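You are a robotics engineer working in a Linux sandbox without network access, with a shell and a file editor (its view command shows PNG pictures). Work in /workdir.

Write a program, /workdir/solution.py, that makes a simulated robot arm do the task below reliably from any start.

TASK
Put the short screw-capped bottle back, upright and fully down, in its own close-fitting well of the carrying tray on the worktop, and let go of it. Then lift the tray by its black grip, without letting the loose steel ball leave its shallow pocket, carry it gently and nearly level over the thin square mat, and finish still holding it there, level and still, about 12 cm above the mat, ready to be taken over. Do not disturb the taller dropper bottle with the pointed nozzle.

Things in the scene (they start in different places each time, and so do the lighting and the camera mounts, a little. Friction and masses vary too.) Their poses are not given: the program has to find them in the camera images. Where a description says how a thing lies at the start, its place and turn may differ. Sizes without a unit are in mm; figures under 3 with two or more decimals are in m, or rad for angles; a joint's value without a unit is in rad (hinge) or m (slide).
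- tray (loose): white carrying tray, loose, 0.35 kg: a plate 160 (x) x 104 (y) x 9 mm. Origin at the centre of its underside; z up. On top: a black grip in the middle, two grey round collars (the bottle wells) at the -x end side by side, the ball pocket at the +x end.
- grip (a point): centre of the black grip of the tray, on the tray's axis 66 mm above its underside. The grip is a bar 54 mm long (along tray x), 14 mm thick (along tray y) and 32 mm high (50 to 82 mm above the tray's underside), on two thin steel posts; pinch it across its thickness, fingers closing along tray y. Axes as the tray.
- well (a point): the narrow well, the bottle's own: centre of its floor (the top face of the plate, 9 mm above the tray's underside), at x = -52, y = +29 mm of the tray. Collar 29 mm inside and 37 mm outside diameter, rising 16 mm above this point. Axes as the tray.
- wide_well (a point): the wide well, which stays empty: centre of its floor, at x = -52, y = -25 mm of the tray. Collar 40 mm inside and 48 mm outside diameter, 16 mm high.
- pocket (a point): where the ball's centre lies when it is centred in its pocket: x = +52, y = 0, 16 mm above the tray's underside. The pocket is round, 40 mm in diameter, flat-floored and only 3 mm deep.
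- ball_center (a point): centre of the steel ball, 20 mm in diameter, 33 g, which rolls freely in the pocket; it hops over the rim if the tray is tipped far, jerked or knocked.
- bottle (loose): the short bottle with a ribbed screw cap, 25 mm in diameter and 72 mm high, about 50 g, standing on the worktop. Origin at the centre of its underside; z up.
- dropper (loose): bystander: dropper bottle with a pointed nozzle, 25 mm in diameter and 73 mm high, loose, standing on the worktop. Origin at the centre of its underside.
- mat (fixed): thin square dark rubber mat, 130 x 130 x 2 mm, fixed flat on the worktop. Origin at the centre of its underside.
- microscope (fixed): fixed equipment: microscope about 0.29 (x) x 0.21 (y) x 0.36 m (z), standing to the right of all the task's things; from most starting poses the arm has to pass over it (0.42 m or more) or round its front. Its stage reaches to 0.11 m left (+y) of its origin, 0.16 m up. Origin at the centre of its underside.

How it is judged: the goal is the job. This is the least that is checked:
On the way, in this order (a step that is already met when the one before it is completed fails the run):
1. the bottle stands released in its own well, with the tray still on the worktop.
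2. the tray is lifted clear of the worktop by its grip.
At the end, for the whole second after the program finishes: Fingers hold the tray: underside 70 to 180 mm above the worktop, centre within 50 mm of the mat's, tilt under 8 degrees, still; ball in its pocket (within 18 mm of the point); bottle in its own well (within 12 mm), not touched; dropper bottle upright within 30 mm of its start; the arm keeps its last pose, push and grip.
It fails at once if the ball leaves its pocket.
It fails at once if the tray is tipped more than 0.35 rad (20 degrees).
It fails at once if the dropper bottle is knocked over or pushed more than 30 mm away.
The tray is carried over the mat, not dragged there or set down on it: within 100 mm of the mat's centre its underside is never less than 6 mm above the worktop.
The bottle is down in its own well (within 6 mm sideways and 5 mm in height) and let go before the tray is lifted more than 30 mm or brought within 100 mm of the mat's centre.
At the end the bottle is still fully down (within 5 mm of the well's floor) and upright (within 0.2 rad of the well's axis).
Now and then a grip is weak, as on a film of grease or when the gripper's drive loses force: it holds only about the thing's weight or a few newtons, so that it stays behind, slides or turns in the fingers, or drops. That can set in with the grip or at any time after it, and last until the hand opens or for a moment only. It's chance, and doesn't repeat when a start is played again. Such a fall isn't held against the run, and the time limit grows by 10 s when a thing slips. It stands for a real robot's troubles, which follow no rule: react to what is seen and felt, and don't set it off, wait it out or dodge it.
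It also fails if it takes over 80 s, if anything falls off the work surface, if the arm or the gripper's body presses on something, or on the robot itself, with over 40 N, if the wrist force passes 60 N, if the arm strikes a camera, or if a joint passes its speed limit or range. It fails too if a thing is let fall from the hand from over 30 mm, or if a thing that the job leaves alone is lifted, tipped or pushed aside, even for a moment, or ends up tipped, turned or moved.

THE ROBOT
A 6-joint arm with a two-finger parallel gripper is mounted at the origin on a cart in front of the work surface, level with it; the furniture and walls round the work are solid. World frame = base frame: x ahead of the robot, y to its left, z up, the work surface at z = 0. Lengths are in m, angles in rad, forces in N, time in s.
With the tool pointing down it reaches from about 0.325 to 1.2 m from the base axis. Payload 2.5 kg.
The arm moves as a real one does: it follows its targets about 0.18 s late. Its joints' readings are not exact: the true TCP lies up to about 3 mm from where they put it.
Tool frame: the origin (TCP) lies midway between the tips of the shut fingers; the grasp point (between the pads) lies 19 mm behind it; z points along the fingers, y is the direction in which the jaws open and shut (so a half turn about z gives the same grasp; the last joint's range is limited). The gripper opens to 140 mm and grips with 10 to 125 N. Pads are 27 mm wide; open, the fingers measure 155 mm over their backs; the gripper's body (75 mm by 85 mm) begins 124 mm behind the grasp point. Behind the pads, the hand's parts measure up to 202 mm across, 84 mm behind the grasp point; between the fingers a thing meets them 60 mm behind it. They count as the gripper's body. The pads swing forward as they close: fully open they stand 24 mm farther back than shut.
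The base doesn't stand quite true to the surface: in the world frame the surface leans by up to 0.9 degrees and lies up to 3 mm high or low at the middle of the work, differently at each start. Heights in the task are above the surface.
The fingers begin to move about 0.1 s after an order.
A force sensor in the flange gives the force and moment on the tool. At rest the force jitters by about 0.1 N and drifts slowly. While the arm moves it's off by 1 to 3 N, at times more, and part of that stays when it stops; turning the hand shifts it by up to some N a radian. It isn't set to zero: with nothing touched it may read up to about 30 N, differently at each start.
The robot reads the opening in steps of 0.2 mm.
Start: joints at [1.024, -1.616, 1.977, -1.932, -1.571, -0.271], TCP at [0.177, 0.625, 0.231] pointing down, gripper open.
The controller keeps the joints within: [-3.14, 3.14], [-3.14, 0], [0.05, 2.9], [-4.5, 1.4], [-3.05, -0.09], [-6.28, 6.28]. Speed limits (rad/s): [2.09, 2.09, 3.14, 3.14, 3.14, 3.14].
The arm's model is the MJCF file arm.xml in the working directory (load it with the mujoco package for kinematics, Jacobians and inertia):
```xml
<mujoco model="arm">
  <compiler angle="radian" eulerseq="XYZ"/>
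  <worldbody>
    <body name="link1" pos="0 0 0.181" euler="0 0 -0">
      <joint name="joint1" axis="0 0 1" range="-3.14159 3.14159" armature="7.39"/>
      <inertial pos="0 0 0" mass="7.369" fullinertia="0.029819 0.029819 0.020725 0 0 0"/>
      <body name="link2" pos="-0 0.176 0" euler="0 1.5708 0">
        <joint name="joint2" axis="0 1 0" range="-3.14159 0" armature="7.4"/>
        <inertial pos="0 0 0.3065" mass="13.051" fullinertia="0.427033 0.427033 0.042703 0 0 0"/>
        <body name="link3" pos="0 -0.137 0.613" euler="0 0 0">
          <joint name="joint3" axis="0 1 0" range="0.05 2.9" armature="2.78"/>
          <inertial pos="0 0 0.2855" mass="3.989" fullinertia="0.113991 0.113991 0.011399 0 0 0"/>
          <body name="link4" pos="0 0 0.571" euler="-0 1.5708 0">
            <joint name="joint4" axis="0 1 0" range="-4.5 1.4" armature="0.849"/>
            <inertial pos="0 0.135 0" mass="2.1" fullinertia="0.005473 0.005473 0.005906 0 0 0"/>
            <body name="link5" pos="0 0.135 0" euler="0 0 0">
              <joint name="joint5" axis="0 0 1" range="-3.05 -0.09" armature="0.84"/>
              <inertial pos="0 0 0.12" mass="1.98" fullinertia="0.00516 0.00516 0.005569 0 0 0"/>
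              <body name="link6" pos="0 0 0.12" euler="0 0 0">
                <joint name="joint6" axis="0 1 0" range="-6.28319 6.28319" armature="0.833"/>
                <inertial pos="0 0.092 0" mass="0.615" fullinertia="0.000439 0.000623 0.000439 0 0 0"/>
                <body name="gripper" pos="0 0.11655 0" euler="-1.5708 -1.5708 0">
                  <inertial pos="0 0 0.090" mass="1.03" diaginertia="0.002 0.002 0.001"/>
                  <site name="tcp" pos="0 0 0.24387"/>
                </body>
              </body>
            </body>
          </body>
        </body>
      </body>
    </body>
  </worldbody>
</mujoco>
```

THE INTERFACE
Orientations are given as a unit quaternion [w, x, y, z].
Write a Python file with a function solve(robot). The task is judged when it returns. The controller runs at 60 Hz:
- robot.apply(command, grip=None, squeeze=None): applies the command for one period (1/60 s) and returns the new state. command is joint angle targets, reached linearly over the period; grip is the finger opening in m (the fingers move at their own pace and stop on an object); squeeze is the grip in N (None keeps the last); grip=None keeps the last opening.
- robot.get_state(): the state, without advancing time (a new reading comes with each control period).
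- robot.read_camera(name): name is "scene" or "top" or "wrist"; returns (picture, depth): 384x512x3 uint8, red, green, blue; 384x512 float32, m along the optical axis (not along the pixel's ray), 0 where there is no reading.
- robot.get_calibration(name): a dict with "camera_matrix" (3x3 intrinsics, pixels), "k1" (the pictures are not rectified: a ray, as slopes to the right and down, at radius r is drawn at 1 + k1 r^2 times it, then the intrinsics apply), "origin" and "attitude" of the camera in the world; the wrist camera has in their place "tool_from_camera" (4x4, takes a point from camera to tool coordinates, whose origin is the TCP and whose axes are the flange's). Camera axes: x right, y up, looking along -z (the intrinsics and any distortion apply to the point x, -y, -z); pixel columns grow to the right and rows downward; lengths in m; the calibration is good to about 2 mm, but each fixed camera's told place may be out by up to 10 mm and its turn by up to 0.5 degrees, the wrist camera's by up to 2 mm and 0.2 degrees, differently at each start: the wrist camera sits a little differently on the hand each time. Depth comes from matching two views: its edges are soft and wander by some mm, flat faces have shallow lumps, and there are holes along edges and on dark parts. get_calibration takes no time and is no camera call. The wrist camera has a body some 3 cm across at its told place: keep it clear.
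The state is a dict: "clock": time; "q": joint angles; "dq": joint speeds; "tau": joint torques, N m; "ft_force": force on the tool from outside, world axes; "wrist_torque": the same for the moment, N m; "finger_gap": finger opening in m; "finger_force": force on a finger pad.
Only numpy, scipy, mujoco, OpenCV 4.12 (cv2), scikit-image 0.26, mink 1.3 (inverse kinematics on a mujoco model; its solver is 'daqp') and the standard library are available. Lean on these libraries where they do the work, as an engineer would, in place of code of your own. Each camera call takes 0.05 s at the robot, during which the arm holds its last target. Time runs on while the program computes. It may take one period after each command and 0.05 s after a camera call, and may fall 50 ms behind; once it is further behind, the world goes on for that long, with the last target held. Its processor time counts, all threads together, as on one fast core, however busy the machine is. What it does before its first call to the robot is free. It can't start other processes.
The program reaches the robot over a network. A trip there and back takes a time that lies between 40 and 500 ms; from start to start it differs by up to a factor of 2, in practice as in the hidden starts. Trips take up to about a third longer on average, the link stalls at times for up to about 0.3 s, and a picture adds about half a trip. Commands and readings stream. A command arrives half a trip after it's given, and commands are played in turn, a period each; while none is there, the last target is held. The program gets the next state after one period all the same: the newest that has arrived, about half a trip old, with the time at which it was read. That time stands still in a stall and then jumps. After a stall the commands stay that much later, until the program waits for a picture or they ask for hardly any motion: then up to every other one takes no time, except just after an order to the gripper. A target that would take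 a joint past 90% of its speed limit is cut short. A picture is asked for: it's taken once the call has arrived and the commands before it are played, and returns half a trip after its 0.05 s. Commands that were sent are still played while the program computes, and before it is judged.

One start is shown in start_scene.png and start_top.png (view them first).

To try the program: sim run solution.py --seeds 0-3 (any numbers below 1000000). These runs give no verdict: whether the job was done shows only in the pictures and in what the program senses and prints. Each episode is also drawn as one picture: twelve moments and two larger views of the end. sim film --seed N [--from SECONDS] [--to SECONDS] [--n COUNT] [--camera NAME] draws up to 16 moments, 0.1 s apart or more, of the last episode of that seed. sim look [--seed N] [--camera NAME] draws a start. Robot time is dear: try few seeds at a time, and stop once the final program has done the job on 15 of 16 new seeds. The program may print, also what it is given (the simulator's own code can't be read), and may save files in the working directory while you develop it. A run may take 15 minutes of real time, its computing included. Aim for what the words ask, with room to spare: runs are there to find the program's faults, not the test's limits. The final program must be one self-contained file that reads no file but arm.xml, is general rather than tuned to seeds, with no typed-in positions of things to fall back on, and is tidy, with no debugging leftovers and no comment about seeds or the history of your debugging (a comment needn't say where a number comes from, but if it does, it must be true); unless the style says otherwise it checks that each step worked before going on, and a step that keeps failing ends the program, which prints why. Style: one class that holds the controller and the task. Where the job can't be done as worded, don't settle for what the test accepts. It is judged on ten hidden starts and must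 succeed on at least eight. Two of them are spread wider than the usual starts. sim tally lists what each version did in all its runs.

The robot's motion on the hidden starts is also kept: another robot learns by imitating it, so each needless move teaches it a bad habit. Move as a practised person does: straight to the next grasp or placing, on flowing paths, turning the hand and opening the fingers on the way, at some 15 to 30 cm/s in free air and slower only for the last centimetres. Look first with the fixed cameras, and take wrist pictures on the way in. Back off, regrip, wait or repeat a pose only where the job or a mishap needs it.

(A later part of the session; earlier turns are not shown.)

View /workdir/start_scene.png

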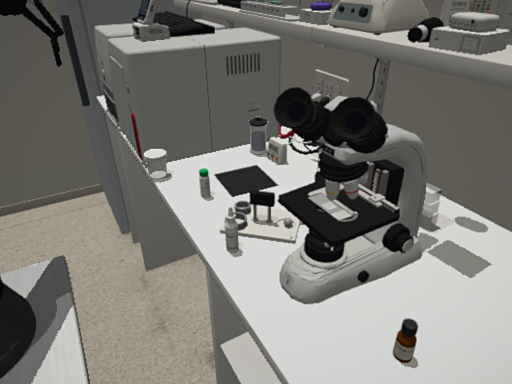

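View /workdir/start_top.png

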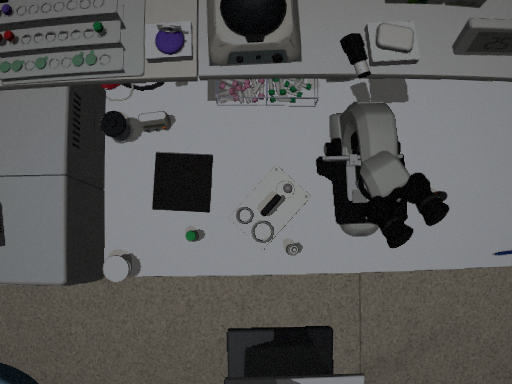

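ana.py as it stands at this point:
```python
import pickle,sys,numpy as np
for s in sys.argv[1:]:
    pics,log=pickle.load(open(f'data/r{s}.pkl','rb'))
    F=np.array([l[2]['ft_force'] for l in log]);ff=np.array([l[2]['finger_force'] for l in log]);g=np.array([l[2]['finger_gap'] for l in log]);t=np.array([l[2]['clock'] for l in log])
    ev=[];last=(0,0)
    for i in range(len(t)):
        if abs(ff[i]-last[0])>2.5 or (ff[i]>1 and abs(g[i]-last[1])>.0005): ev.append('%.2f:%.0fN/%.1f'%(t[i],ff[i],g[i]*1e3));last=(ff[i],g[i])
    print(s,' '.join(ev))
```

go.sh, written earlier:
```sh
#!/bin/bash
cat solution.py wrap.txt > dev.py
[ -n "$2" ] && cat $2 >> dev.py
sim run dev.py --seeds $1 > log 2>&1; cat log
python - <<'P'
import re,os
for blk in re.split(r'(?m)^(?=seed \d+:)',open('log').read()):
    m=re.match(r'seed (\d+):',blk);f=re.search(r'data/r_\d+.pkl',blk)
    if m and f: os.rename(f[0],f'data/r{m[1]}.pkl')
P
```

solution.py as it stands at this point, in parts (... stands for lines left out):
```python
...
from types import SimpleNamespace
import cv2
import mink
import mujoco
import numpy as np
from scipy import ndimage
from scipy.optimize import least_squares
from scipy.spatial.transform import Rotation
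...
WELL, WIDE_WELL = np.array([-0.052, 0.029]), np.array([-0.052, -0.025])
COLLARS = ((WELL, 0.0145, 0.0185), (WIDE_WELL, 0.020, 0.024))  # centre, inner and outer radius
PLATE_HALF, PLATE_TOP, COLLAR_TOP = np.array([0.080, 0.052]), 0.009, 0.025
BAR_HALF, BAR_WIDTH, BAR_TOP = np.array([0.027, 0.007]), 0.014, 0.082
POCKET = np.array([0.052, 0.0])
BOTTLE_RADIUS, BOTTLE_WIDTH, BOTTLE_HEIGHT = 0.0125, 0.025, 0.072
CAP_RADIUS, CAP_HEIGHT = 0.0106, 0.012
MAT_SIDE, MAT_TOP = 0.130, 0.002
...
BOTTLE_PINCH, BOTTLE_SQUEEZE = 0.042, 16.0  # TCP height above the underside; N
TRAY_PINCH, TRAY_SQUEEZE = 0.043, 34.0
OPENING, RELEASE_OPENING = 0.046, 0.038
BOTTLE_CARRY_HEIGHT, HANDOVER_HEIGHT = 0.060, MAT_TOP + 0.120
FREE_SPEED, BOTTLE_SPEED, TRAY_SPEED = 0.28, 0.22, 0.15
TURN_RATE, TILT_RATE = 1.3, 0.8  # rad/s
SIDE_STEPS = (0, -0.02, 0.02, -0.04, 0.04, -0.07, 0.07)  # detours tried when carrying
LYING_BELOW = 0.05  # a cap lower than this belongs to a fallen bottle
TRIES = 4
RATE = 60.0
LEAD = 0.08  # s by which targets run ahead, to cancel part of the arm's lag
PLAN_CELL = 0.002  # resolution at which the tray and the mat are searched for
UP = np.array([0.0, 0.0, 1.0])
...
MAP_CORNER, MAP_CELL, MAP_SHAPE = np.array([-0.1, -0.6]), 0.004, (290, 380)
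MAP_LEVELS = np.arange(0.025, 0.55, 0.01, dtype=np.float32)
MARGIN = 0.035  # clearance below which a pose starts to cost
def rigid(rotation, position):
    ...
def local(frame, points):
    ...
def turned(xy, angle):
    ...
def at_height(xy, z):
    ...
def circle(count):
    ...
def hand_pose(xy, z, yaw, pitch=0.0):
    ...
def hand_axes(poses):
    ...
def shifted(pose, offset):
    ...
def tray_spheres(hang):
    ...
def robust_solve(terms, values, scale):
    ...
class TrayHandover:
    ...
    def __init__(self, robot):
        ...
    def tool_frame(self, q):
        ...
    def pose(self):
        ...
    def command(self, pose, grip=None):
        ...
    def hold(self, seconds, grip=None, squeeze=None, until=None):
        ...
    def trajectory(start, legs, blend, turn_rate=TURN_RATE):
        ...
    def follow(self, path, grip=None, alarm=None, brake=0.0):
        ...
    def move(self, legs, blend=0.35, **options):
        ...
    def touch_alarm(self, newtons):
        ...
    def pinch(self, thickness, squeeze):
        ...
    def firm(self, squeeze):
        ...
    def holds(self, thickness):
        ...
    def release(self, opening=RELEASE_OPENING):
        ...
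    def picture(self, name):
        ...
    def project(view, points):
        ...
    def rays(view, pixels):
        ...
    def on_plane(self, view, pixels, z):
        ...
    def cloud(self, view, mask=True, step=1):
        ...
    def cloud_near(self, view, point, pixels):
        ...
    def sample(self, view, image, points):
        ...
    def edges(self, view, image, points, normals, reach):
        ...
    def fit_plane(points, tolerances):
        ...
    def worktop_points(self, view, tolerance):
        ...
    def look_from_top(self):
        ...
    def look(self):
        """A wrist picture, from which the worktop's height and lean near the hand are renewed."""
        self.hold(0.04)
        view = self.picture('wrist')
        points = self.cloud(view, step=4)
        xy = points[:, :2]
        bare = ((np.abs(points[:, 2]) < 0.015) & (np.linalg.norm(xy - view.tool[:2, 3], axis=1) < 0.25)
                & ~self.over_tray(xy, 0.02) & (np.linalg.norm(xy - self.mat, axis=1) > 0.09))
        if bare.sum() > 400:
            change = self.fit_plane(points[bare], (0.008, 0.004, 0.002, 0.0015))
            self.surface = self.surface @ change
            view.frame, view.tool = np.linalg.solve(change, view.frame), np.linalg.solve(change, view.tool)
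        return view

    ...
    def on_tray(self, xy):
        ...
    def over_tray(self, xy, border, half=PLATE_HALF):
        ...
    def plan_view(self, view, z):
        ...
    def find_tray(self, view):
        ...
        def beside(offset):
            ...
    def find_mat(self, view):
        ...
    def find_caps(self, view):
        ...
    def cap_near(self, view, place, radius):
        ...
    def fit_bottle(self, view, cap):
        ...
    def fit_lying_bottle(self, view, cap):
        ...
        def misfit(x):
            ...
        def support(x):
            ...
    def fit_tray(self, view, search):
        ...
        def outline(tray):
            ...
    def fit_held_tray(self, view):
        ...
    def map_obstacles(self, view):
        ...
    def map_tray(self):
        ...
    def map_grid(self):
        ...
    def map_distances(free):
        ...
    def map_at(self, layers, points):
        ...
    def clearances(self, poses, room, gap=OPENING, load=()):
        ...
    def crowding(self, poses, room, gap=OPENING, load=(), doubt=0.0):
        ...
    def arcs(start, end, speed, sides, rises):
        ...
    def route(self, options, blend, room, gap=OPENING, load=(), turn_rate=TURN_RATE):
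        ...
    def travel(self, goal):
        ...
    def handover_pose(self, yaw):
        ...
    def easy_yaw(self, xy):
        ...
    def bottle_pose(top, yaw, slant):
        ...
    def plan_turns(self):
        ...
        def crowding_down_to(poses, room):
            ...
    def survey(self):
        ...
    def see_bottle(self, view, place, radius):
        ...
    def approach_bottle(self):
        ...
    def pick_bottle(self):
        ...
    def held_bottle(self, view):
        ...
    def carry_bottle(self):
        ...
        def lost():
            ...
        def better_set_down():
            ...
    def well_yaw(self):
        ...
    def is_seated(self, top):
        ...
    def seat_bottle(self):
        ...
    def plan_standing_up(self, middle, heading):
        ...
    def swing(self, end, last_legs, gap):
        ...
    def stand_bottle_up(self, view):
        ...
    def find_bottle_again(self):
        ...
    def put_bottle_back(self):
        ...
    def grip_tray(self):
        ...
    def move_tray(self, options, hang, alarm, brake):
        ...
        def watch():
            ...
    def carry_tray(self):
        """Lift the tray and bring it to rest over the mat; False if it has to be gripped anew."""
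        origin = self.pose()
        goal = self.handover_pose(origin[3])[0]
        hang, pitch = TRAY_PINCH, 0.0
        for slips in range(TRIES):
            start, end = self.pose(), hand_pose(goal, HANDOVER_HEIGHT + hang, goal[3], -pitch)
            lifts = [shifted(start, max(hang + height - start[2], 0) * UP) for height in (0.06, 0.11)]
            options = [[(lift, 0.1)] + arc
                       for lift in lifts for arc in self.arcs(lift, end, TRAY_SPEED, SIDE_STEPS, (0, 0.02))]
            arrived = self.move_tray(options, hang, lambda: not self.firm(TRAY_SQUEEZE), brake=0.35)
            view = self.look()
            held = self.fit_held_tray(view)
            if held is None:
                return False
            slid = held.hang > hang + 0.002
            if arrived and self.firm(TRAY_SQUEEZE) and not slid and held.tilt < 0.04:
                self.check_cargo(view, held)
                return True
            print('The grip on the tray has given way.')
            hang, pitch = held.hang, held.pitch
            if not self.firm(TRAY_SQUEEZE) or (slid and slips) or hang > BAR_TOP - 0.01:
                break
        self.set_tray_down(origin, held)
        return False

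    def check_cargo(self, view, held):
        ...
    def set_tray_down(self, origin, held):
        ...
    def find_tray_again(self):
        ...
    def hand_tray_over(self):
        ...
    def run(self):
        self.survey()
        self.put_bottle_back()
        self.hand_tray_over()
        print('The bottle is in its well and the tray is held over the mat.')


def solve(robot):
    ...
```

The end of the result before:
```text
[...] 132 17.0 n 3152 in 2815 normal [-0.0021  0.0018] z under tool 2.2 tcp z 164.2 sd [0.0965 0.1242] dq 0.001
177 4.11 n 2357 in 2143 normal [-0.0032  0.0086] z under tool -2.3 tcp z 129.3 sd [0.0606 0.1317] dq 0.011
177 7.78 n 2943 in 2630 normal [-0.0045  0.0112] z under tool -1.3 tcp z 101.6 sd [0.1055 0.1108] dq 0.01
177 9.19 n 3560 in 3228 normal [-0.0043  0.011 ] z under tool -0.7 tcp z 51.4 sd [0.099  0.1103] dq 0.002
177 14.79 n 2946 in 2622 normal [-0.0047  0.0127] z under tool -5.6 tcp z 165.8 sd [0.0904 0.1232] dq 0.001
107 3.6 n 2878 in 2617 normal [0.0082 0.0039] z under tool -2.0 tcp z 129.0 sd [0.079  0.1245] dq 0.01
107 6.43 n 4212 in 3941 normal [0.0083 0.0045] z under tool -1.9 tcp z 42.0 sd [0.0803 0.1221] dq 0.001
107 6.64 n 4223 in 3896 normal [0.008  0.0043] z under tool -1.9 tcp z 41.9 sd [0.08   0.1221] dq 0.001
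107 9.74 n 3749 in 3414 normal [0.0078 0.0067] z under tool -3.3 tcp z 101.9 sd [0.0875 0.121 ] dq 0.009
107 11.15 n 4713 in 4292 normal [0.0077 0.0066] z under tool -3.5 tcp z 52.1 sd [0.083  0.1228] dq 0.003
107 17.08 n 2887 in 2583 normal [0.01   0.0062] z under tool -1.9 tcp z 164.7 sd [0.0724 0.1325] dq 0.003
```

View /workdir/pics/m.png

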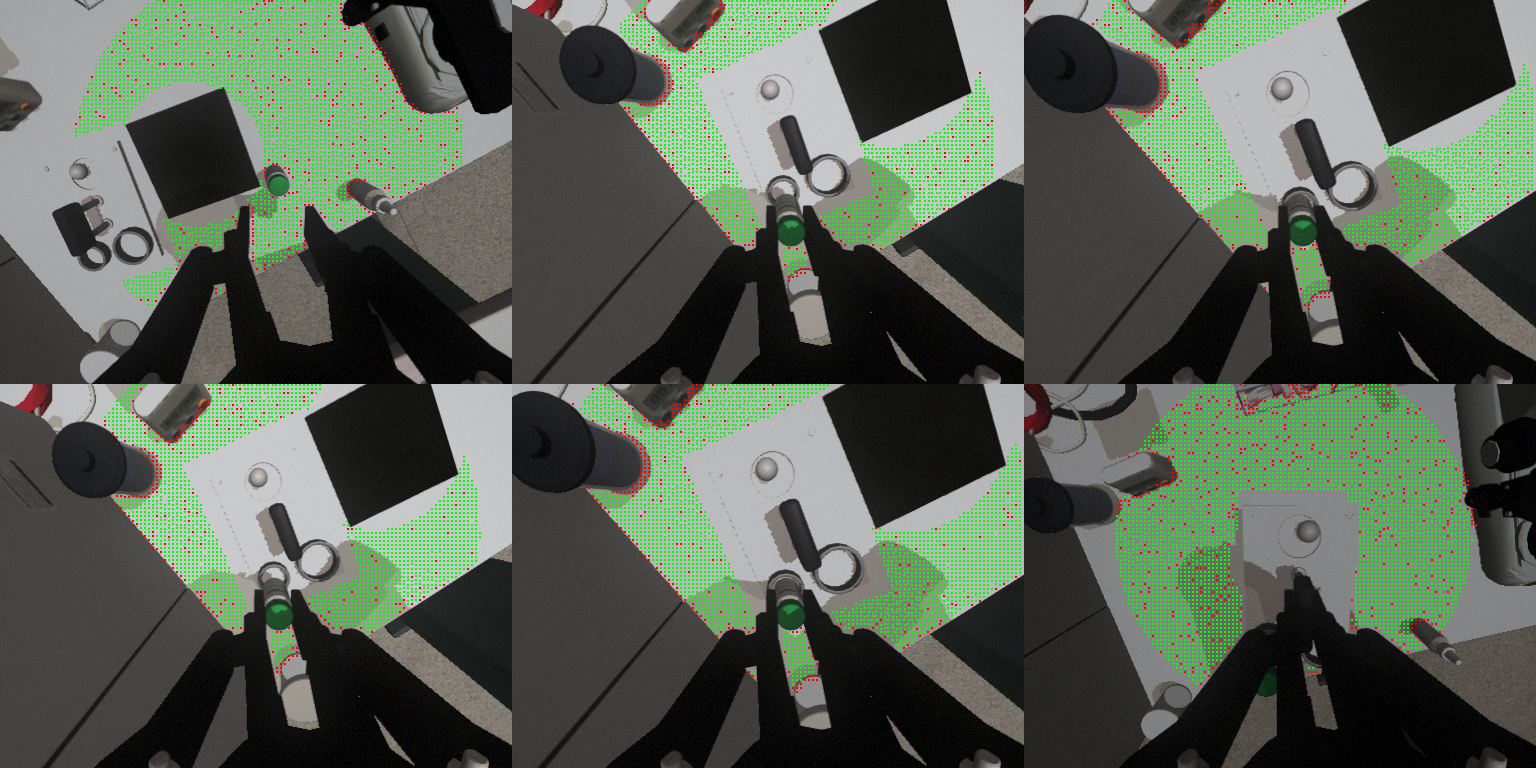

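```bash
cd /workdir; python - <<'E'
s=open('solution.py').read()
def rep(a,b):
    global s
    assert s.count(a)==1,a
    s=s.replace(a,b)
rep('''        """A wrist picture, from which the worktop's height and lean near the hand are renewed."""
        self.hold(0.04)
        view = self.picture('wrist')
''','''        """A wrist picture with the arm at rest, from which the worktop's height and lean are renewed."""
        self.hold(0.04)
        for _ in range(TRIES):
            view = self.picture('wrist')
            if np.abs(self.state['dq']).max() < 0.03:
                break
''')
rep("""                self.check_cargo(view, held)
""","""                self.check_cargo(view, held)
                print(f'Done: the tray is held {1000 * (view.tool[2, 3] - held.hang - MAT_TOP):.0f} mm above the mat, '
                      f'{1000 * np.linalg.norm(self.tray[:2] - self.mat):.0f} mm from its centre, '
                      f'tilted {np.degrees(held.tilt):.1f} degrees.')
""")
rep("        print('The bottle is in its well and the tray is held over the mat.')\n","")
open('solution.py','w').write(s)
E
awk 'length>120{print FILENAME":"FNR": "length}' solution.py; wc -l solution.py; sed -n 1,60p solution.py; sed -n '/def map_obstacles/,$p' solution.py
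```

```text
solution.py:599: 121
solution.py:637: 123
solution.py:722: 123
980 solution.py
"""Seat the screw-capped bottle in its well, then hold the tray level over the mat.

The top camera finds the things and maps the obstacles; the wrist camera refines each place on the way in.
Places are kept in the worktop's frame (z = 0 on its surface). A hand pose is [x, y, z, yaw, pitch, roll] of the
TCP, with all angles zero when the fingers point down and the wrist camera is on the +x side.
"""
from types import SimpleNamespace

import cv2
import mink
import mujoco
import numpy as np
from scipy import ndimage
from scipy.optimize import least_squares
from scipy.spatial.transform import Rotation

cv2.setNumThreads(1)

# The things (m; tray frame for the tray's parts).
WELL, WIDE_WELL = np.array([-0.052, 0.029]), np.array([-0.052, -0.025])
COLLARS = ((WELL, 0.0145, 0.0185), (WIDE_WELL, 0.020, 0.024))  # centre, inner and outer radius
PLATE_HALF, PLATE_TOP, COLLAR_TOP = np.array([0.080, 0.052]), 0.009, 0.025
BAR_HALF, BAR_WIDTH, BAR_TOP = np.array([0.027, 0.007]), 0.014, 0.082
POCKET = np.array([0.052, 0.0])
BOTTLE_RADIUS, BOTTLE_WIDTH, BOTTLE_HEIGHT = 0.0125, 0.025, 0.072
CAP_RADIUS, CAP_HEIGHT = 0.0106, 0.012
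MAT_SIDE, MAT_TOP = 0.130, 0.002

# How they are handled.
BOTTLE_PINCH, BOTTLE_SQUEEZE = 0.042, 16.0  # TCP height above the underside; N
TRAY_PINCH, TRAY_SQUEEZE = 0.043, 34.0
OPENING, RELEASE_OPENING = 0.046, 0.038
BOTTLE_CARRY_HEIGHT, HANDOVER_HEIGHT = 0.060, MAT_TOP + 0.120
FREE_SPEED, BOTTLE_SPEED, TRAY_SPEED = 0.28, 0.22, 0.15
TURN_RATE, TILT_RATE = 1.3, 0.8  # rad/s
SIDE_STEPS = (0, -0.02, 0.02, -0.04, 0.04, -0.07, 0.07)  # detours tried when carrying
LYING_BELOW = 0.05  # a cap lower than this belongs to a fallen bottle
TRIES = 4

RATE = 60.0
LEAD = 0.08  # s by which targets run ahead, to cancel part of the arm's lag
PLAN_CELL = 0.002  # resolution at which the tray and the mat are searched for
UP = np.array([0.0, 0.0, 1.0])

# The obstacle map: for each level, the sideways distance to whatever is solid at that height.
MAP_CORNER, MAP_CELL, MAP_SHAPE = np.array([-0.1, -0.6]), 0.004, (290, 380)
MAP_LEVELS = np.arange(0.025, 0.55, 0.01, dtype=np.float32)
MARGIN = 0.035  # clearance below which a pose starts to cost


def rigid(rotation, position):
    frame = np.eye(4)
    frame[:3, :3], frame[:3, 3] = rotation, position
    return frame


def local(frame, points):
    """Points expressed in the given frame."""
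    return (np.asarray(points) - frame[:3, 3]) @ frame[:3, :3]

    def map_obstacles(self, view):
        """Map all but the arm, the tray and the bottle: space below a surface is solid unless seen to be empty."""
        points = self.cloud(view)
        sight = points - view.frame[:3, 3]
        sight /= np.linalg.norm(sight, axis=1, keepdims=True)
        self.arm.update(self.target)
        links = self.arm.data.xpos[-4:] - view.frame[:3, 3]
        not_arm = ((links ** 2).sum(1) - np.einsum('ij,kj->ik', sight, links) ** 2 > 0.1 ** 2).all(1)
        cells = np.round((points[:, :2] - MAP_CORNER) / MAP_CELL).astype(int)
        keep = not_arm & (cells >= 0).all(1) & (cells < MAP_SHAPE).all(1) & (points[:, 2] < MAP_LEVELS[-1])
        cells, z = tuple(cells[keep].T), points[keep, 2].astype(np.float32)
        heights, floors = np.full(MAP_SHAPE, -1, np.float32), np.ones(MAP_SHAPE, np.float32)
        np.maximum.at(heights, cells, z)
        np.minimum.at(floors, cells, z)
        heights = cv2.medianBlur(cv2.morphologyEx(heights, cv2.MORPH_CLOSE, np.ones((5, 5))), 3)
        heights[heights > 0.035] = np.maximum(heights[heights > 0.035], 0.076)  # thin things read too low

        self.map_corner, self.map_doubt = MAP_CORNER.copy(), 0.015
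        grid = self.map_grid()
        movable = self.over_tray(grid, 0.0) | (np.linalg.norm(grid - self.bottle[:2], axis=-1) < 0.028)
        heights[movable & (heights < 0.11)] = 0
        self.heights, self.solid = heights, heights >= MAP_LEVELS[:, None, None]

        overhangs = (heights > 0.2) & (cv2.erode(floors, np.ones((3, 3))) < 0.1)
        if overhangs.any():
            columns = np.array([at_height(grid[overhangs], level) for level in MAP_LEVELS])
            nearest = cv2.erode(cv2.medianBlur(view.depth, 3), np.ones((3, 3)))
            self.solid[:, overhangs] &= self.sample(view, nearest, columns) < 0.03 - local(view.frame, columns)[..., 2]
        self.room = np.array([self.map_distances(~layer) for layer in self.solid])
        self.map_tray()

    def map_tray(self):
        """Add the tray to a copy of the map, and mark how far each spot of bare worktop is from anything else."""
        grid = self.map_grid()
        tray = np.select([self.over_tray(grid, 0.0, BAR_HALF), self.over_tray(grid, 0.0)], [BAR_TOP, COLLAR_TOP], -1)
        self.room_with_tray = np.array([self.map_distances(~layer & (tray + 0.004 < level)) if level < 0.09 else room
                                        for level, layer, room in zip(MAP_LEVELS, self.solid, self.room)])
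        self.bare = self.map_distances((np.abs(self.heights) < 0.02) & (tray < 0))

    def map_grid(self):
        return self.map_corner + MAP_CELL * np.moveaxis(np.indices(MAP_SHAPE), 0, -1)

    @staticmethod
    def map_distances(free):
        return MAP_CELL * cv2.distanceTransform(free.astype(np.uint8), cv2.DIST_L2, 5).clip(0, 1000)

    def map_at(self, layers, points):
        cells = np.round((points[..., :2] - self.map_corner) / MAP_CELL).astype(int).clip(0, np.array(MAP_SHAPE) - 1)
        return layers[..., cells[..., 0], cells[..., 1]]

    def clearances(self, poses, room, gap=OPENING, load=()):
        """For each pose, the clearances of spheres that cover the hand, its load and the arm's wrist."""
        poses = np.atleast_2d(poses)
        finger = [(gap / 2 + 0.002, -0.012, 0.0135), (gap / 2 + 0.002, -0.035, 0.0135), (gap / 2 + 0.003, -0.06, 0.014),
                  (gap / 2 + 0.018, -0.082, 0.015), (gap / 4 + 0.034, -0.125, 0.016), (0.048, -0.168, 0.019)]
        fingers = [(0, side * y, z, radius) for y, z, radius in finger for side in (-1, 1)]
        body = [(0, 0, z, 0.038) for z in (-0.19, -0.225)] + [(0, 0, z, 0.046) for z in (-0.265, -0.31, -0.36)]
        camera = (0.084, -0.019, -0.224, 0.028)
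        spheres = np.array([*fingers, *body, camera, *load])
        axes = hand_axes(poses)
        wrist = poses[:, :3] - 0.360 * axes[:, :, 2]
        span = np.hypot(*wrist[:, :2].T)
        heading = np.arctan2(wrist[:, 1], wrist[:, 0]) - np.arcsin(np.minimum(0.174 / span, 1))
        across = np.c_[-np.sin(heading), np.cos(heading), 0 * heading]
        back = np.cross(across, axes[:, :, 2])
        back *= 0.12 / np.linalg.norm(back, axis=1, keepdims=True)
        links = [wrist + back / 2] + [wrist + back - offset * across for offset in (0, 0.07, 0.14)]
        links.append(links[-1] + 0.08 * (UP - np.cross(across, UP)))
        centres = np.concatenate([poses[:, None, :3] + spheres[:, :3] @ axes.transpose(0, 2, 1), np.stack(links, 1)], 1)
        above = np.maximum(centres[..., 2].astype(np.float32), MAP_LEVELS[0]) - MAP_LEVELS[:, None, None]
        distances = np.sqrt((self.map_at(room, centres) ** 2 + above ** 2).min(0))
        from_base = np.minimum(span - 0.28, np.hypot(*links[1][:, :2].T) - 0.22)
        return np.c_[distances - np.r_[spheres[:, 3], 0.046, 0.048, 0.048, 0.055, 0.05], from_base]

    def crowding(self, poses, room, gap=OPENING, load=(), doubt=0.0):
        """For each pose, a cost that grows as clearances, less the doubt about them, fall below the margin."""
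        return (np.maximum(1 - (self.clearances(poses, room, gap, load) - doubt) / MARGIN, 0) ** 2).sum(1)

    @staticmethod
    def arcs(start, end, speed, sides, rises):
        """Lists of legs from start to end, bulging sideways and upward by each of the given amounts."""
        chord = end[:2] - start[:2]
        left = turned(chord, np.pi / 2) / (np.linalg.norm(chord) + 1e-9)
        return [[(shifted(start + u * (end - start), 4 * u * (1 - u) * np.r_[side * left, rise]), speed)
                 for u in np.linspace(0, 1, 13)] for rise in rises for side in sides]

    def route(self, options, blend, room, gap=OPENING, load=(), turn_rate=TURN_RATE):
        """The shortest trajectory among the options that keeps clear of the obstacles."""
        start, best, lowest = self.pose(), None, np.inf
        for legs in options:
            path = self.trajectory(start, legs, blend, turn_rate)
            cost = np.linalg.norm(np.diff(path[:, :3], axis=0), axis=1).sum()
            if cost < lowest:
                cost += 0.05 * self.crowding(path[::5], room, gap, load, self.map_doubt).sum()
                if cost < lowest:
                    best, lowest = path, cost
        clear = self.clearances(best[::3], room, gap, load)
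        if (clear < np.minimum(clear[0], 0) - 0.012).any():
            raise RuntimeError('there is no clear way for the hand')
        return best

    def travel(self, goal):
        """Take the empty hand to a pose, setting the fingers on the way."""
        start = self.pose()
        lift = shifted(start, UP * max(0.11 - start[2], 0))
        sides = np.linalg.norm(goal[:2] - start[:2]) * np.array([0, -0.05, 0.05, -0.1, 0.1, -0.15, -0.2, 0.2, -0.3, 0.3])
        options = [[(lift, 0.2)] + arc for arc in self.arcs(lift, goal, FREE_SPEED, sides, (0, 0.04, 0.1))]
        self.follow(self.route(options, 0.55, self.room_with_tray), grip=OPENING)

    def handover_pose(self, yaw):
        """The roomiest pose over the mat that is near its centre and turns the tray little, and its cost."""
        poses = np.array([hand_pose(self.mat + offset, HANDOVER_HEIGHT + TRAY_PINCH, yaw + turn)
                          for offset in np.r_[[[0, 0]], 0.012 * circle(8), 0.022 * circle(8), 0.032 * circle(8)]
                          for turn in np.linspace(-1.6, 1.6, 11)])
        costs = (self.crowding(poses, self.room, BAR_WIDTH, tray_spheres(TRAY_PINCH)) + 0.6 * np.abs(poses[:, 3] - yaw)
                 + 1000 * ((poses[:, :2] - self.mat) ** 2).sum(1))
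        return poses[costs.argmin()], costs.min()

    def easy_yaw(self, xy):
        """The yaw that the hand has at a place if the last joint stays as it started."""
        return self.home[3] + np.arctan2(xy[1], xy[0]) - np.arctan2(self.home[1], self.home[0])

    @staticmethod
    def bottle_pose(top, yaw, slant):
        """The hand pose that pinches an upright bottle whose top is at the given point."""
        return hand_pose(top[:2] - turned([0.02 * np.tan(slant), 0], yaw), top[2] - BOTTLE_HEIGHT + BOTTLE_PINCH,
                         yaw, slant)

    def plan_turns(self):
        """Choose how the hand is turned and slanted at the bottle, the well and the grip: for room, then for ease."""
        def crowding_down_to(poses, room):
            return sum(self.crowding(shifted(np.array(poses), up * UP), room) for up in (0, 0.06))

        here = self.pose()
        now = here[3] + self.easy_yaw(self.bottle) - self.easy_yaw(here)
        picks = self.easy_yaw(self.bottle) + np.linspace(-np.pi, np.pi, 37)
        skews = np.array([0, -0.4, -0.8, -1.2, -1.57, 1.57, 1.94])  # these keep the fingers off the bar
        turns = np.pi * (np.round((self.easy_yaw(self.tray) - self.tray[2]) / np.pi) + np.array([-1, 0, 1]))
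        grips = [hand_pose(self.tray, TRAY_PINCH, self.tray[2] + turn) for turn in turns]
        at_grips = crowding_down_to(grips, self.room) + [self.handover_pose(grip[3])[1] for grip in grips]
        seat = np.r_[self.on_tray(WELL), PLATE_TOP + BOTTLE_HEIGHT]
        plans = []
        for slant in (0, 0.15, 0.3):
            at_picks = (crowding_down_to([self.bottle_pose(self.bottle, yaw, slant) for yaw in picks], self.room_with_tray)
                        + 0.03 * np.abs(picks - now) + 0.02 * (picks - now) ** 2)
            for turn, grip, at_grip in zip(turns, grips, at_grips):
                wells = np.array([self.bottle_pose(seat, grip[3] + skew, slant) for skew in skews])
                at_wells = (crowding_down_to(wells, self.room) + 0.5 * np.abs(skews)
                            + self.crowding(shifted((wells + grip) / 2, 0.05 * UP), self.room))
                swings = np.abs(wells[:, 3] - picks[:, None])
                costs = at_picks[:, None] + at_wells + at_grip + 2.5 * slant + 0.1 * swings + 0.02 * swings ** 2
                pick, skew = np.unravel_index(costs.argmin(), costs.shape)
                plans.append((costs.min(), picks[pick], slant, turn, skews[skew]))
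        _, self.pick_yaw, self.slant, self.grip_turn, self.well_skew = min(plans)

    # -------------------------------------------------------------- the bottle

    def survey(self):
        """Find everything with the top camera."""
        for _ in range(TRIES):
            view = self.look_from_top()
            self.tray, self.mat = self.find_tray(view), self.find_mat(view)
            caps = [cap for cap in self.find_caps(view) if -0.01 < cap[2] < 0.11]
            if self.tray is not None and self.mat is not None and caps:
                break
        else:
            raise RuntimeError('the top camera does not show all of the tray, the mat and the bottle')
        cap = min(caps, key=lambda cap: np.linalg.norm(cap[:2] - self.tray[:2]) - 10 * cap[2])
        height = BOTTLE_HEIGHT if cap[2] > 0.035 else BOTTLE_RADIUS
        self.bottle = np.r_[self.on_plane(view, self.project(view, cap), height), height]
        self.map_obstacles(view)

    def see_bottle(self, view, place, radius):
        """Renew the place of the loose bottle from a wrist picture; tells whether it was seen."""
        cap = self.cap_near(view, place, radius)
        if cap is None or self.map_at(self.heights, cap) > 0.25:
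            return False
        self.bottle = self.fit_bottle(view, cap)[0] if cap[2] > LYING_BELOW else cap
        return True

    def approach_bottle(self):
        """Get over the bottle and measure it; returns the picture, or None if it is not seen."""
        here, expected = self.pose(), self.bottle
        if expected[2] < LYING_BELOW:
            self.travel(hand_pose(expected[:2] - turned([0.03, 0], here[3]), 0.13, here[3]))
        elif np.linalg.norm(here[:2] - expected[:2]) < 0.02 and abs(here[4] - self.slant) < 0.05:
            self.pick_yaw = here[3]
        else:
            self.plan_turns()
            offsets = np.r_[[[0, 0]], 0.012 * circle(8)]
            lookouts = np.array([hand_pose(expected[:2] + turned(offset - [0.012, 0], self.pick_yaw),
                                           BOTTLE_HEIGHT + 0.055, self.pick_yaw, self.slant) for offset in offsets])
            costs = self.crowding(lookouts, self.room_with_tray, doubt=self.map_doubt) + 0.4 * offsets.any(1)
            self.travel(lookouts[costs.argmin()])
        view = self.look()
        if not self.see_bottle(view, expected, 0.08):
            return None
        if self.map_doubt:  # the top camera's error is the same for all that it saw
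            for place in (self.tray, self.mat, self.map_corner):
< truncated lines 264-277 >
    def carry_bottle(self):
        """Bring the bottle over its well; False if it slid out, or was set down because the grip went weak."""
        def lost():
            return not self.holds(BOTTLE_WIDTH)

        def better_set_down():
            return not self.firm(BOTTLE_SQUEEZE) and self.map_at(self.bare, self.pose()) > 0.016

        hang = BOTTLE_PINCH
        for _ in range(TRIES):
            start = self.pose()
            lift = shifted(start, max(hang + 0.045 - start[2], 0) * UP)
            goal = self.bottle_pose(np.r_[self.on_tray(WELL), BOTTLE_HEIGHT], self.well_yaw(), self.slant)
            goal[2] = hang + BOTTLE_CARRY_HEIGHT
            high = shifted(goal, 0.05 * UP)
            options = [[(lift, 0.1)] + arc for arc in self.arcs(lift, goal, BOTTLE_SPEED, SIDE_STEPS, (0.01, 0.035, 0.06))]
            options.append([(shifted(start, (high[2] - start[2]) * UP), 0.14), (high, BOTTLE_SPEED), (goal, 0.14)])
            bottom = (*((BOTTLE_RADIUS - hang) * UP @ hand_axes(goal)), BOTTLE_RADIUS)
            path = self.route(options, 0.45, self.room_with_tray, BOTTLE_WIDTH, [bottom])
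            if self.follow(path, alarm=lambda: lost() or better_set_down(), brake=0.2):
                return True
            print('The grip on the bottle has given way.')
            if not lost() and better_set_down():
                here = self.pose()
                if self.move([(hand_pose(here, BOTTLE_PINCH, *here[3:5]), 0.12)], blend=0.2,
                             alarm=lambda: lost() or self.firm(BOTTLE_SQUEEZE)):
                    return False
            view = self.look()
            held = self.held_bottle(view)
            if lost():
                return False
            if held is not None:
                hang = BOTTLE_HEIGHT + view.tool[2, 3] - held[0][2]
        raise RuntimeError('the grip on the bottle keeps giving way')

    def well_yaw(self):
        return self.tray[2] + self.grip_turn + self.well_skew

    def is_seated(self, top):
        return (np.linalg.norm(top[:2] - self.on_tray(WELL)) < 0.006
                and abs(top[2] - PLATE_TOP - BOTTLE_HEIGHT) < 0.004)

    def seat_bottle(self):
        """Lower the held bottle into the well and let go; False if it left the hand first."""
        for attempt in range(TRIES):
            view = self.look()
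            if not self.holds(BOTTLE_WIDTH):
                return False
            held = self.held_bottle(view)
            if held is None or not (self.fit_tray(view, 0.009) or self.fit_tray(view, 0.024)):
                print('The bottle or its well is not seen clearly; looking from higher up.')
                self.move([(shifted(self.pose(), 0.025 * UP - 0.008 * view.tool[:3, 0]), 0.12)])
                continue
            top, lean = held
            in_hand = local(view.tool, top)
            if abs(lean) < 0.035 and not attempt:  # within the depth picture's noise
                lean = 0.0
            seated = hand_pose((0, 0), 0, self.well_yaw(), self.pose()[4] - lean)
            seated[:3] = np.r_[self.on_tray(WELL), PLATE_TOP + BOTTLE_HEIGHT + 0.0015] - hand_axes(seated) @ in_hand
            over_rim = shifted(seated, (COLLAR_TOP - PLATE_TOP + 0.008) * UP)
            self.move([(over_rim, 0.1), (seated, 0.04)], blend=0.3, alarm=self.touch_alarm(6))
            held = self.held_bottle(self.look())
            if held is not None and self.is_seated(held[0]):
                self.release()
                # The pads centre the bottle, so any offset seen along tool y is the wrist camera's own error.
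                self.tray[:2] -= np.clip(in_hand[1], -0.003, 0.003) * view.tool[:2, 1]
                return True
            if not self.holds(BOTTLE_WIDTH):
                return False
            print('The bottle did not go down into the well; trying again.')
            self.move([(shifted(seated, 0.05 * UP), 0.12)])
        raise RuntimeError('the bottle will not go into its well')

    def plan_standing_up(self, middle, heading):
        """Slanted poses for taking a lying bottle and for setting it down upright, and the spot where it will stand."""
        spots = middle[:2] + np.mgrid[-0.2:0.21:0.04, -0.2:0.21:0.04].reshape(2, -1).T
        spots = spots[(self.map_at(self.bare, spots) > 0.03) & (np.linalg.norm(spots - self.mat, axis=1) > 0.1)]
        spots = spots[np.argsort(np.linalg.norm(spots - middle[:2], axis=1))[:16]]
        if not len(spots):
            raise RuntimeError('there is no room to stand the fallen bottle')
        easy, axis = self.easy_yaw(middle), at_height(turned([1, 0], heading), 0.0)
        plans = []
        for side, yaw in ((1, heading), (-1, heading + np.pi)):
            yaw = easy + (yaw - easy + np.pi) % (2 * np.pi) - np.pi
            for slant in np.radians([20, 32, 45]):
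                take = hand_pose(middle, middle[2] - 0.008 + 0.0135 * np.sin(slant), yaw, side * slant)
                bottom = (middle - axis * (BOTTLE_HEIGHT / 2 + 0.001) - take[:3]) @ hand_axes(take)
                puts = np.array([hand_pose(spot, 0, turn, side * (slant - np.pi / 2))
                                 for spot in spots for turn in easy + np.linspace(-np.pi, np.pi, 19)])
                puts[:, :3] -= hand_axes(puts) @ bottom
                costs = (self.crowding([take, shifted(take, 0.08 * UP)], self.room_with_tray).sum()
                         + self.crowding(puts, self.room_with_tray) + 0.1 * np.abs(puts[:, 3] - yaw)
                         + 0.1 * abs(yaw - self.yaw) + np.linalg.norm(puts[:, :2] - take[:2], axis=1))
                put = puts[costs.argmin()]
                plans.append((costs.min(), take, put, (put[:3] + hand_axes(put) @ bottom)[:2]))
        return min(plans, key=lambda plan: plan[0])[1:]

    def swing(self, end, last_legs, gap):
        """A trajectory to a slanted pose, turning on the way or, where there is no room, with the hand upright."""
        poses = (self.pose(), end)
        raised = [hand_pose(pose, 0.115, *pose[3:5]) for pose in poses]
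        upright = [hand_pose(pose, 0.15, pose[3]) for pose in poses]
        options = [[(pose, 0.2) for pose in (raised[0], *between, raised[1])] + last_legs
                   for between in ([], upright[1:], upright[:1], upright)]
        return self.route(options, 0.45, self.room_with_tray, gap)

    def stand_bottle_up(self, view):
        """Take a lying bottle with a slanted hand, turn it upright and set it down; tells whether that worked."""
        print('The bottle is lying; standing it up.')
        lying = self.fit_lying_bottle(view, self.bottle)
        if lying is None:
            return False
        take, put, spot = self.plan_standing_up(*lying)
        before = shifted(take, -0.04 * hand_axes(take)[:, 2])
        if not (self.follow(self.swing(before, [(before, 0.15), (take, 0.06)], OPENING), alarm=self.touch_alarm(15))
                and self.pinch(BOTTLE_WIDTH, BOTTLE_SQUEEZE)
                and self.follow(self.swing(put, [(shifted(put, 0.006 * UP), 0.12)], BOTTLE_WIDTH),
                                alarm=lambda: not self.holds(BOTTLE_WIDTH), brake=0.3)):
            return False
        self.hold(0.15)
        self.move([(shifted(put, -0.003 * UP), 0.007)], blend=0.2, alarm=self.touch_alarm(3))
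        self.release()
        self.move([(shifted(self.pose(), 0.01 * UP - 0.04 * hand_axes(put)[:, 2]), 0.12)])
        self.bottle = np.r_[spot, BOTTLE_HEIGHT]
        return True

    def find_bottle_again(self):
        """After a mishap, look for the bottle from here, then from higher up, and last with the top camera."""
        self.release(OPENING)
        here = self.pose()
        below = np.r_[here[:2], 0.04]
        if not self.see_bottle(self.look(), below, 0.25):
            self.travel(hand_pose(here[:2] - turned([0.04, 0], here[3]), 0.18, here[3]))
            if not self.see_bottle(self.look(), below, 0.3):
                self.travel(self.home)
                self.survey()

    def put_bottle_back(self):
        for _ in range(TRIES + 2):
            view = self.approach_bottle()
            if view is not None:
                if self.is_seated(self.bottle):
                    return
                if self.bottle[2] < LYING_BELOW:
                    if self.stand_bottle_up(view):
                        continue
                elif self.pick_bottle() and self.carry_bottle() and self.seat_bottle():
                    return
            print('The bottle is neither in the hand nor in its well; looking for it.')
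            self.find_bottle_again()
        raise RuntimeError('the bottle keeps getting away')

    # ---------------------------------------------------------------- the tray

    def grip_tray(self):
        """Hop over the cap and the bar, unless the fingers are astride it already, and pinch it."""
        start, grip = self.pose(), hand_pose(self.tray, TRAY_PINCH, self.tray[2] + self.grip_turn)
        over, hop = BAR_TOP + 0.016, []
        if np.linalg.norm(start[:2] - grip[:2]) > 0.008:
            hop = [(shifted(start, max(over - start[2], 0) * UP), 0.16), (shifted(grip, (over - grip[2]) * UP), 0.16)]
        return self.move(hop + [(grip, 0.12)], alarm=self.touch_alarm(10)) and self.pinch(BAR_WIDTH, TRAY_SQUEEZE)

    def move_tray(self, options, hang, alarm, brake):
        """Move the held tray gently, keeping track of its place in case it is lost on the way."""
        def watch():
            if not self.holds(BAR_WIDTH):
                return True
            self.tray = np.r_[self.tool_frame(self.state['q'])[:2, 3], self.yaw - self.grip_turn]
            return alarm()

        path = self.route(options, 0.8, self.room, BAR_WIDTH, tray_spheres(hang), turn_rate=0.6)
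        return self.follow(path, alarm=watch, brake=brake)

    def carry_tray(self):
        """Lift the tray and bring it to rest over the mat; False if it has to be gripped anew."""
        origin = self.pose()
        goal = self.handover_pose(origin[3])[0]
        hang, pitch = TRAY_PINCH, 0.0
        for slips in range(TRIES):
            start, end = self.pose(), hand_pose(goal, HANDOVER_HEIGHT + hang, goal[3], -pitch)
            lifts = [shifted(start, max(hang + height - start[2], 0) * UP) for height in (0.06, 0.11)]
            options = [[(lift, 0.1)] + arc
                       for lift in lifts for arc in self.arcs(lift, end, TRAY_SPEED, SIDE_STEPS, (0, 0.02))]
            arrived = self.move_tray(options, hang, lambda: not self.firm(TRAY_SQUEEZE), brake=0.35)
            view = self.look()
            held = self.fit_held_tray(view)
            if held is None:
                return False
            slid = held.hang > hang + 0.002
            if arrived and self.firm(TRAY_SQUEEZE) and not slid and held.tilt < 0.04:
                self.check_cargo(view, held)
                print(f'Done: the tray is held {1000 * (view.tool[2, 3] - held.hang - MAT_TOP):.0f} mm above the mat, '
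                      f'{1000 * np.linalg.norm(self.tray[:2] - self.mat):.0f} mm from its centre, '
                      f'tilted {np.degrees(held.tilt):.1f} degrees.')
                return True
            print('The grip on the tray has given way.')
            hang, pitch = held.hang, held.pitch
            if not self.firm(TRAY_SQUEEZE) or (slid and slips) or hang > BAR_TOP - 0.01:
                break
        self.set_tray_down(origin, held)
        return False

    def check_cargo(self, view, held):
        """Check whichever of the ball and the bottle is on the wrist camera's side of the hand."""
        underside = view.tool[2, 3] - held.hang
        if np.cos(self.grip_turn) > 0:
            ball_top = np.r_[self.on_tray(POCKET), underside + 0.024]
            offsets = self.cloud_near(view, ball_top, 30) - ball_top
            if ((np.hypot(*offsets[:, :2].T) < 0.02) & (np.abs(offsets[:, 2]) < 0.006)).sum() < 20:
                raise RuntimeError('the ball is not in its pocket')
        elif self.cap_near(view, np.r_[self.on_tray(WELL), underside + PLATE_TOP + BOTTLE_HEIGHT], 0.015) is None:
            raise RuntimeError('the bottle is no longer in its well')

    def set_tray_down(self, origin, held):
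        """Put the tray back where it stood, measuring it again whenever the grip changes on the way."""
        for _ in range(TRIES):
            start, down = self.pose(), hand_pose(origin, held.hang + 0.001, origin[3], -held.pitch)
            if start[2] < down[2] + 0.002:
                return
            landing = [(shifted(down, min(start[2] - down[2], 0.008) * UP), 0.08), (down, 0.02)]
            options = [landing]
            if np.linalg.norm(start[:2] - down[:2]) > 0.01:
                options = [arc + landing for height in (0.03, 0.11)
                           for arc in self.arcs(start, shifted(down, height * UP), TRAY_SPEED, SIDE_STEPS, (0, 0.02))]
            touch, was_firm = self.touch_alarm(7), self.firm(TRAY_SQUEEZE)
            self.move_tray(options, held.hang, lambda: touch() or self.firm(TRAY_SQUEEZE) != was_firm, brake=0.15)
            held = self.fit_held_tray(self.look())
            if held is None:
                return
        raise RuntimeError('the tray cannot be set down')

    def find_tray_again(self):
        """Measure the tray anew from above its wells, and put the bottle back if it has come out."""
        yaw = self.tray[2] + self.grip_turn
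        self.travel(hand_pose(self.on_tray([WELL[0], 0]) - turned([0.025, 0], yaw), 0.14, yaw))
        view = self.look()
        cap = self.cap_near(view, np.r_[self.on_tray(WELL), PLATE_TOP + BOTTLE_HEIGHT], 0.06)
        if cap is not None and cap[2] > LYING_BELOW:
            self.bottle = self.fit_bottle(view, cap)[0]
            self.tray[:2] += self.bottle[:2] - self.on_tray(WELL)
            if self.fit_tray(view, 0.006) and self.is_seated(self.bottle):
                return
        self.tray = self.find_tray(view)
        if self.tray is None or not self.fit_tray(view, 0.009):
            raise RuntimeError('the tray is lost')
        self.grip_turn = np.pi * np.round((yaw - self.tray[2]) / np.pi)
        self.map_tray()
        self.find_bottle_again()
        self.put_bottle_back()

    def hand_tray_over(self):
        for _ in range(TRIES):
            if self.grip_tray() and self.carry_tray():
                return
            print('The tray is not held safely; gripping it anew.')
            astride = self.holds(BAR_WIDTH)
            if astride and self.pose()[2] > BAR_TOP + 0.003:
                raise RuntimeError('the held tray cannot be measured')
            self.release()
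            if not astride:
                self.find_tray_again()
        raise RuntimeError('the tray keeps slipping')

    def run(self):
        self.survey()
        self.put_bottle_back()
        self.hand_tray_over()


def solve(robot):
    try:
        TrayHandover(robot).run()
    except RuntimeError as reason:
        print('Stopped:', reason)
```

```bash
cd /workdir; python - <<'E'
s=open('solution.py').read()
def rep(a,b):
    global s
    assert s.count(a)==1,a
    s=s.replace(a,b)
rep("np.array([0, -0.05, 0.05, -0.1, 0.1, -0.15, -0.2, 0.2, -0.3, 0.3])","np.array([0, -1, 1, -2, 2, -3, -4, 4, -6, 6]) / 20")
rep("""            at_picks = (crowding_down_to([self.bottle_pose(self.bottle, yaw, slant) for yaw in picks], self.room_with_tray)
                        + 0.03""","""            pinches = [self.bottle_pose(self.bottle, yaw, slant) for yaw in picks]
            at_picks = (crowding_down_to(pinches, self.room_with_tray)
                        + 0.03""")
rep("""            options = [[(lift, 0.1)] + arc for arc in self.arcs(lift, goal, BOTTLE_SPEED, SIDE_STEPS, (0.01, 0.035, 0.06))]""",
"""            options = [[(lift, 0.1)] + arc
                       for arc in self.arcs(lift, goal, BOTTLE_SPEED, SIDE_STEPS, (0.01, 0.035, 0.06))]""")
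rep("        wrist = poses[:, :3] - 0.360","        # The wrist's links follow from the hand's pose and the offsets in arm.xml.\n        wrist = poses[:, :3] - 0.360")
open('solution.py','w').write(s)
E
awk 'length>120' solution.py; python mc.py 1 | grep -c ERR; sim run solution.py --seeds 200-207
```

```text
0
seed 200: ran (15.19 s, 0.29 s of it while the program computed)
  peaks (forces smoothed over 0.04 s; joint_speed as a share of its limit): {'wrist_N': 4.48, 'joint_speed': 0.31}
  printed:
    Done: the tray is held 119 mm above the mat, 1 mm from its centre, tilted 0.2 degrees.
seed 201: ran (14.78 s, 0.28 s of it while the program computed)
  peaks (forces smoothed over 0.04 s; joint_speed as a share of its limit): {'wrist_N': 4.41, 'joint_speed': 0.31}
  printed:
    Done: the tray is held 120 mm above the mat, 13 mm from its centre, tilted 0.2 degrees.
seed 202: ran (15.9 s, 0.41 s of it while the program computed)
  peaks (forces smoothed over 0.04 s; joint_speed as a share of its limit): {'wrist_N': 5.22, 'joint_speed': 0.28}
  printed:
    Done: the tray is held 120 mm above the mat, 2 mm from its centre, tilted 0.1 degrees.
seed 203: ran (16.83 s, 0.33 s of it while the program computed)
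  peaks (forces smoothed over 0.04 s; joint_speed as a share of its limit): {'wrist_N': 4.63, 'joint_speed': 0.3}
  printed:
    Done: the tray is held 120 mm above the mat, 1 mm from its centre, tilted 0.2 degrees.
seed 204: ran (15.47 s, 0.25 s of it while the program computed)
  peaks (forces smoothed over 0.04 s; joint_speed as a share of its limit): {'wrist_N': 5.14, 'joint_speed': 0.35}
  printed:
    Done: the tray is held 119 mm above the mat, 1 mm from its centre, tilted 0.2 degrees.
seed 205: ran (16.38 s, 0.29 s of it while the program computed)
  peaks (forces smoothed over 0.04 s; joint_speed as a share of its limit): {'wrist_N': 4.74, 'joint_speed': 0.29}
  printed:
    The grip on the tray has given way.
    Done: the tray is held 120 mm above the mat, 0 mm from its centre, tilted 0.1 degrees.
seed 206: ran (15.92 s, 0.34 s of it while the program computed)
  peaks (forces smoothed over 0.04 s; joint_speed as a share of its limit): {'wrist_N': 5.2, 'joint_speed': 0.32}
  printed:
    Done: the tray is held 119 mm above the mat, 13 mm from its centre, tilted 0.1 degrees.
seed 207: ran (14.47 s, 0.3 s of it while the program computed)
  peaks (forces smoothed over 0.04 s; joint_speed as a share of its limit): {'wrist_N': 35.45, 'joint_speed': 0.3}
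  printed:
    Done: the tray is held 119 mm above the mat, 34 mm from its centre, tilted 0.2 degrees.
seed 200 drawn, picture: /workdir/pics/film_49_200.png
seed 201 drawn, picture: /workdir/pics/film_49_201.png
seed 202 drawn, picture: /workdir/pics/film_49_202.png
seed 203 drawn, picture: /workdir/pics/film_49_203.png
seed 204 drawn, picture: /workdir/pics/film_49_204.png
seed 205 drawn, picture: /workdir/pics/film_49_205.png
seed 206 drawn, picture: /workdir/pics/film_49_206.png
seed 207 drawn, picture: /workdir/pics/film_49_207.png
8 run
Traceback (most recent call last):
  File "/workdir/mc.py", line 28, in <module>
    c.move([(shifted(c.pose(),-.051*UP),.1)]);c.gap=RELEASE_OPENING;c.grip_tray();c.carry_tray()
                                                                                  ~~~~~~~~~~~~^^
  File "/workdir/solution.py", line 901, in carry_tray
    print(f'Done: the tray is held {1000 * (view.tool[2, 3] - held.hang - MAT_TOP):.0f} mm above the mat, '
                                            ^^^^^^^^^
AttributeError: 'NoneType' object has no attribute 'tool'
```

View /workdir/pics/film_49_207.png

```bash
cd /workdir; ./go.sh 207; python ana.py 207; python - <<'E'
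import pickle,numpy as np
pics,log=pickle.load(open('data/r207.pkl','rb'));F=np.array([l[2]['ft_force'] for l in log]);F-=F[0];n=np.linalg.norm(F,axis=1)
print([(round(log[i][2]['clock'],2),F[i].round()) for i in np.nonzero(n>9)[0][::2]])
E
```

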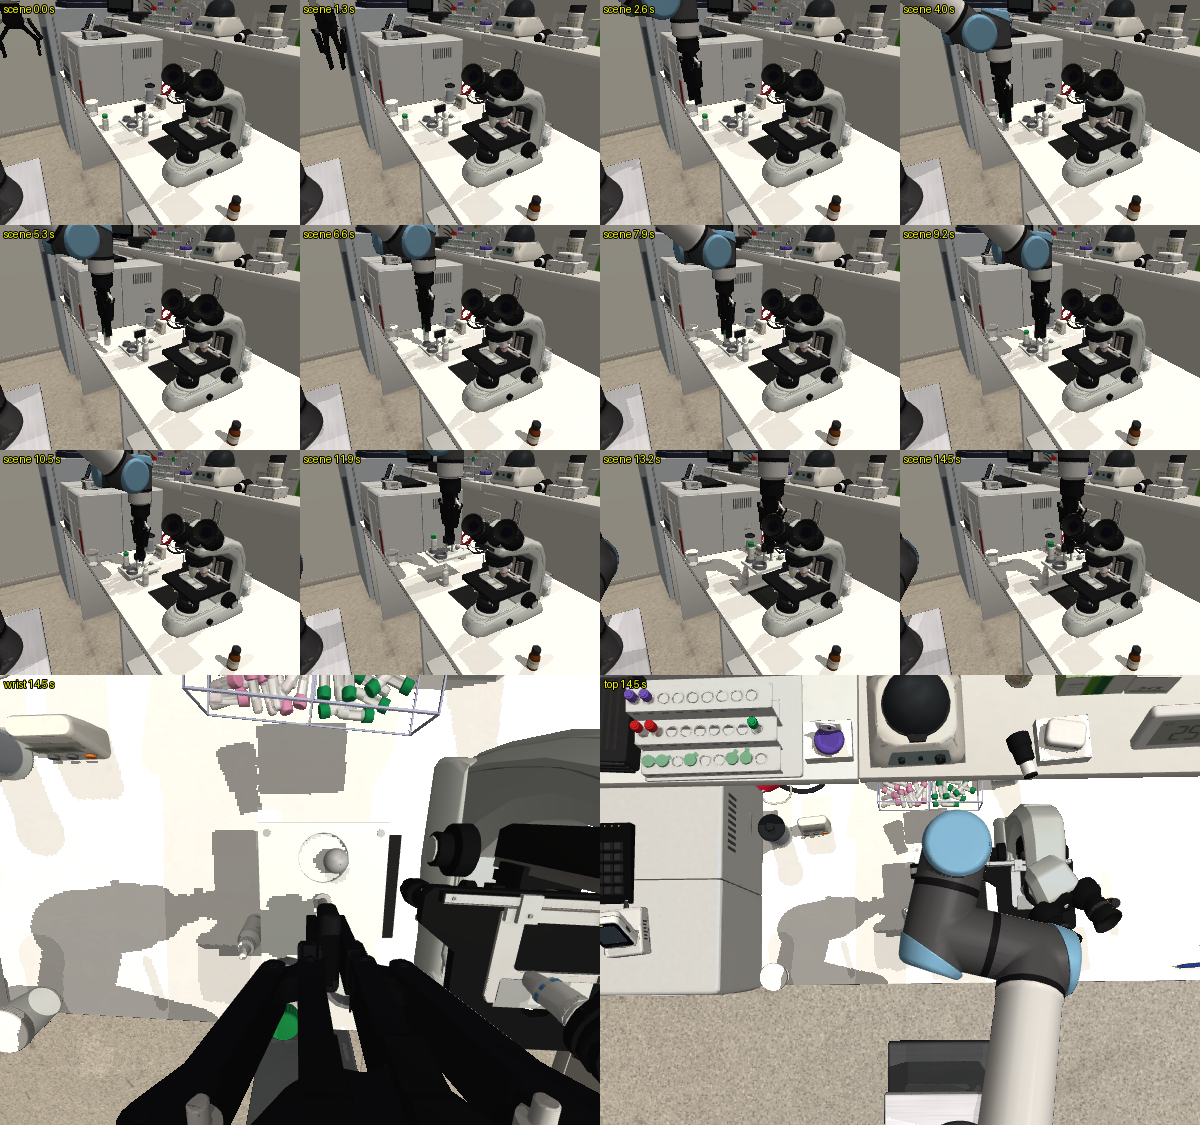

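```text
seed 207: ran (14.37 s, 0.27 s of it while the program computed)
  peaks (forces smoothed over 0.04 s; joint_speed as a share of its limit): {'wrist_N': 4.38, 'joint_speed': 0.3}
  printed:
      0.17 survey (array([0.5598, 0.2113, 0.0739]), array([ 0.5798, -0.0056]), array([0.4042, 0.2158, 0.072 ]))
      0.17 plan_turns [0.1414 0.0739 0.     0.     0.    ]
      0.17 route ('clear', 0.054, 17, 'T', 2.3, 'zmax', 0.231)
      2.95 fit_bottle (array([0.4124, 0.2218, 0.0723]), 0.019, 'tool', array([ 0.0223, -0.0044,  0.051 ]))
      4.35 pinch (True, 0.0231)
      4.35 route ('clear', 0.025, 18, 'T', 1.4, 'zmax', 0.105)
      6.01 fit_bottle (array([0.5139, 0.2431, 0.1313]), 0.008, 'tool', array([ 0.0002, -0.0009, -0.0299]))
      6.01 fit_tray (True, array([0.5696, 0.2144, 0.0635]), 'well', array([0.5159, 0.2401]))
      7.45 fit_bottle (array([0.5159, 0.2402, 0.0827]), 0.005, 'tool', array([ 0.0003, -0.001 , -0.03  ]))
      9.62 pinch (True, 0.013)
      9.62 route ('clear', 0.023, 32, 'T', 3.1, 'zmax', 0.165)
      13.02 fit_held_tray (array([0.0427, 0.0024, 0.0036]), 'off mat', array([0.0001, 0.0322]))
    Done: the tray is held 119 mm above the mat, 34 mm from its centre, tilted 0.2 degrees.
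    end 13.0167 data/r_215492797187.pkl
seed 207 drawn, picture: /workdir/pics/film_50_207.png
1 run
207 4.33:5N/23.9 4.35:17N/23.1 7.67:5N/23.9 7.68:0N/27.1 9.55:2N/15.8 9.58:5N/13.9 9.60:23N/13.4 9.62:33N/13.0
[]
```

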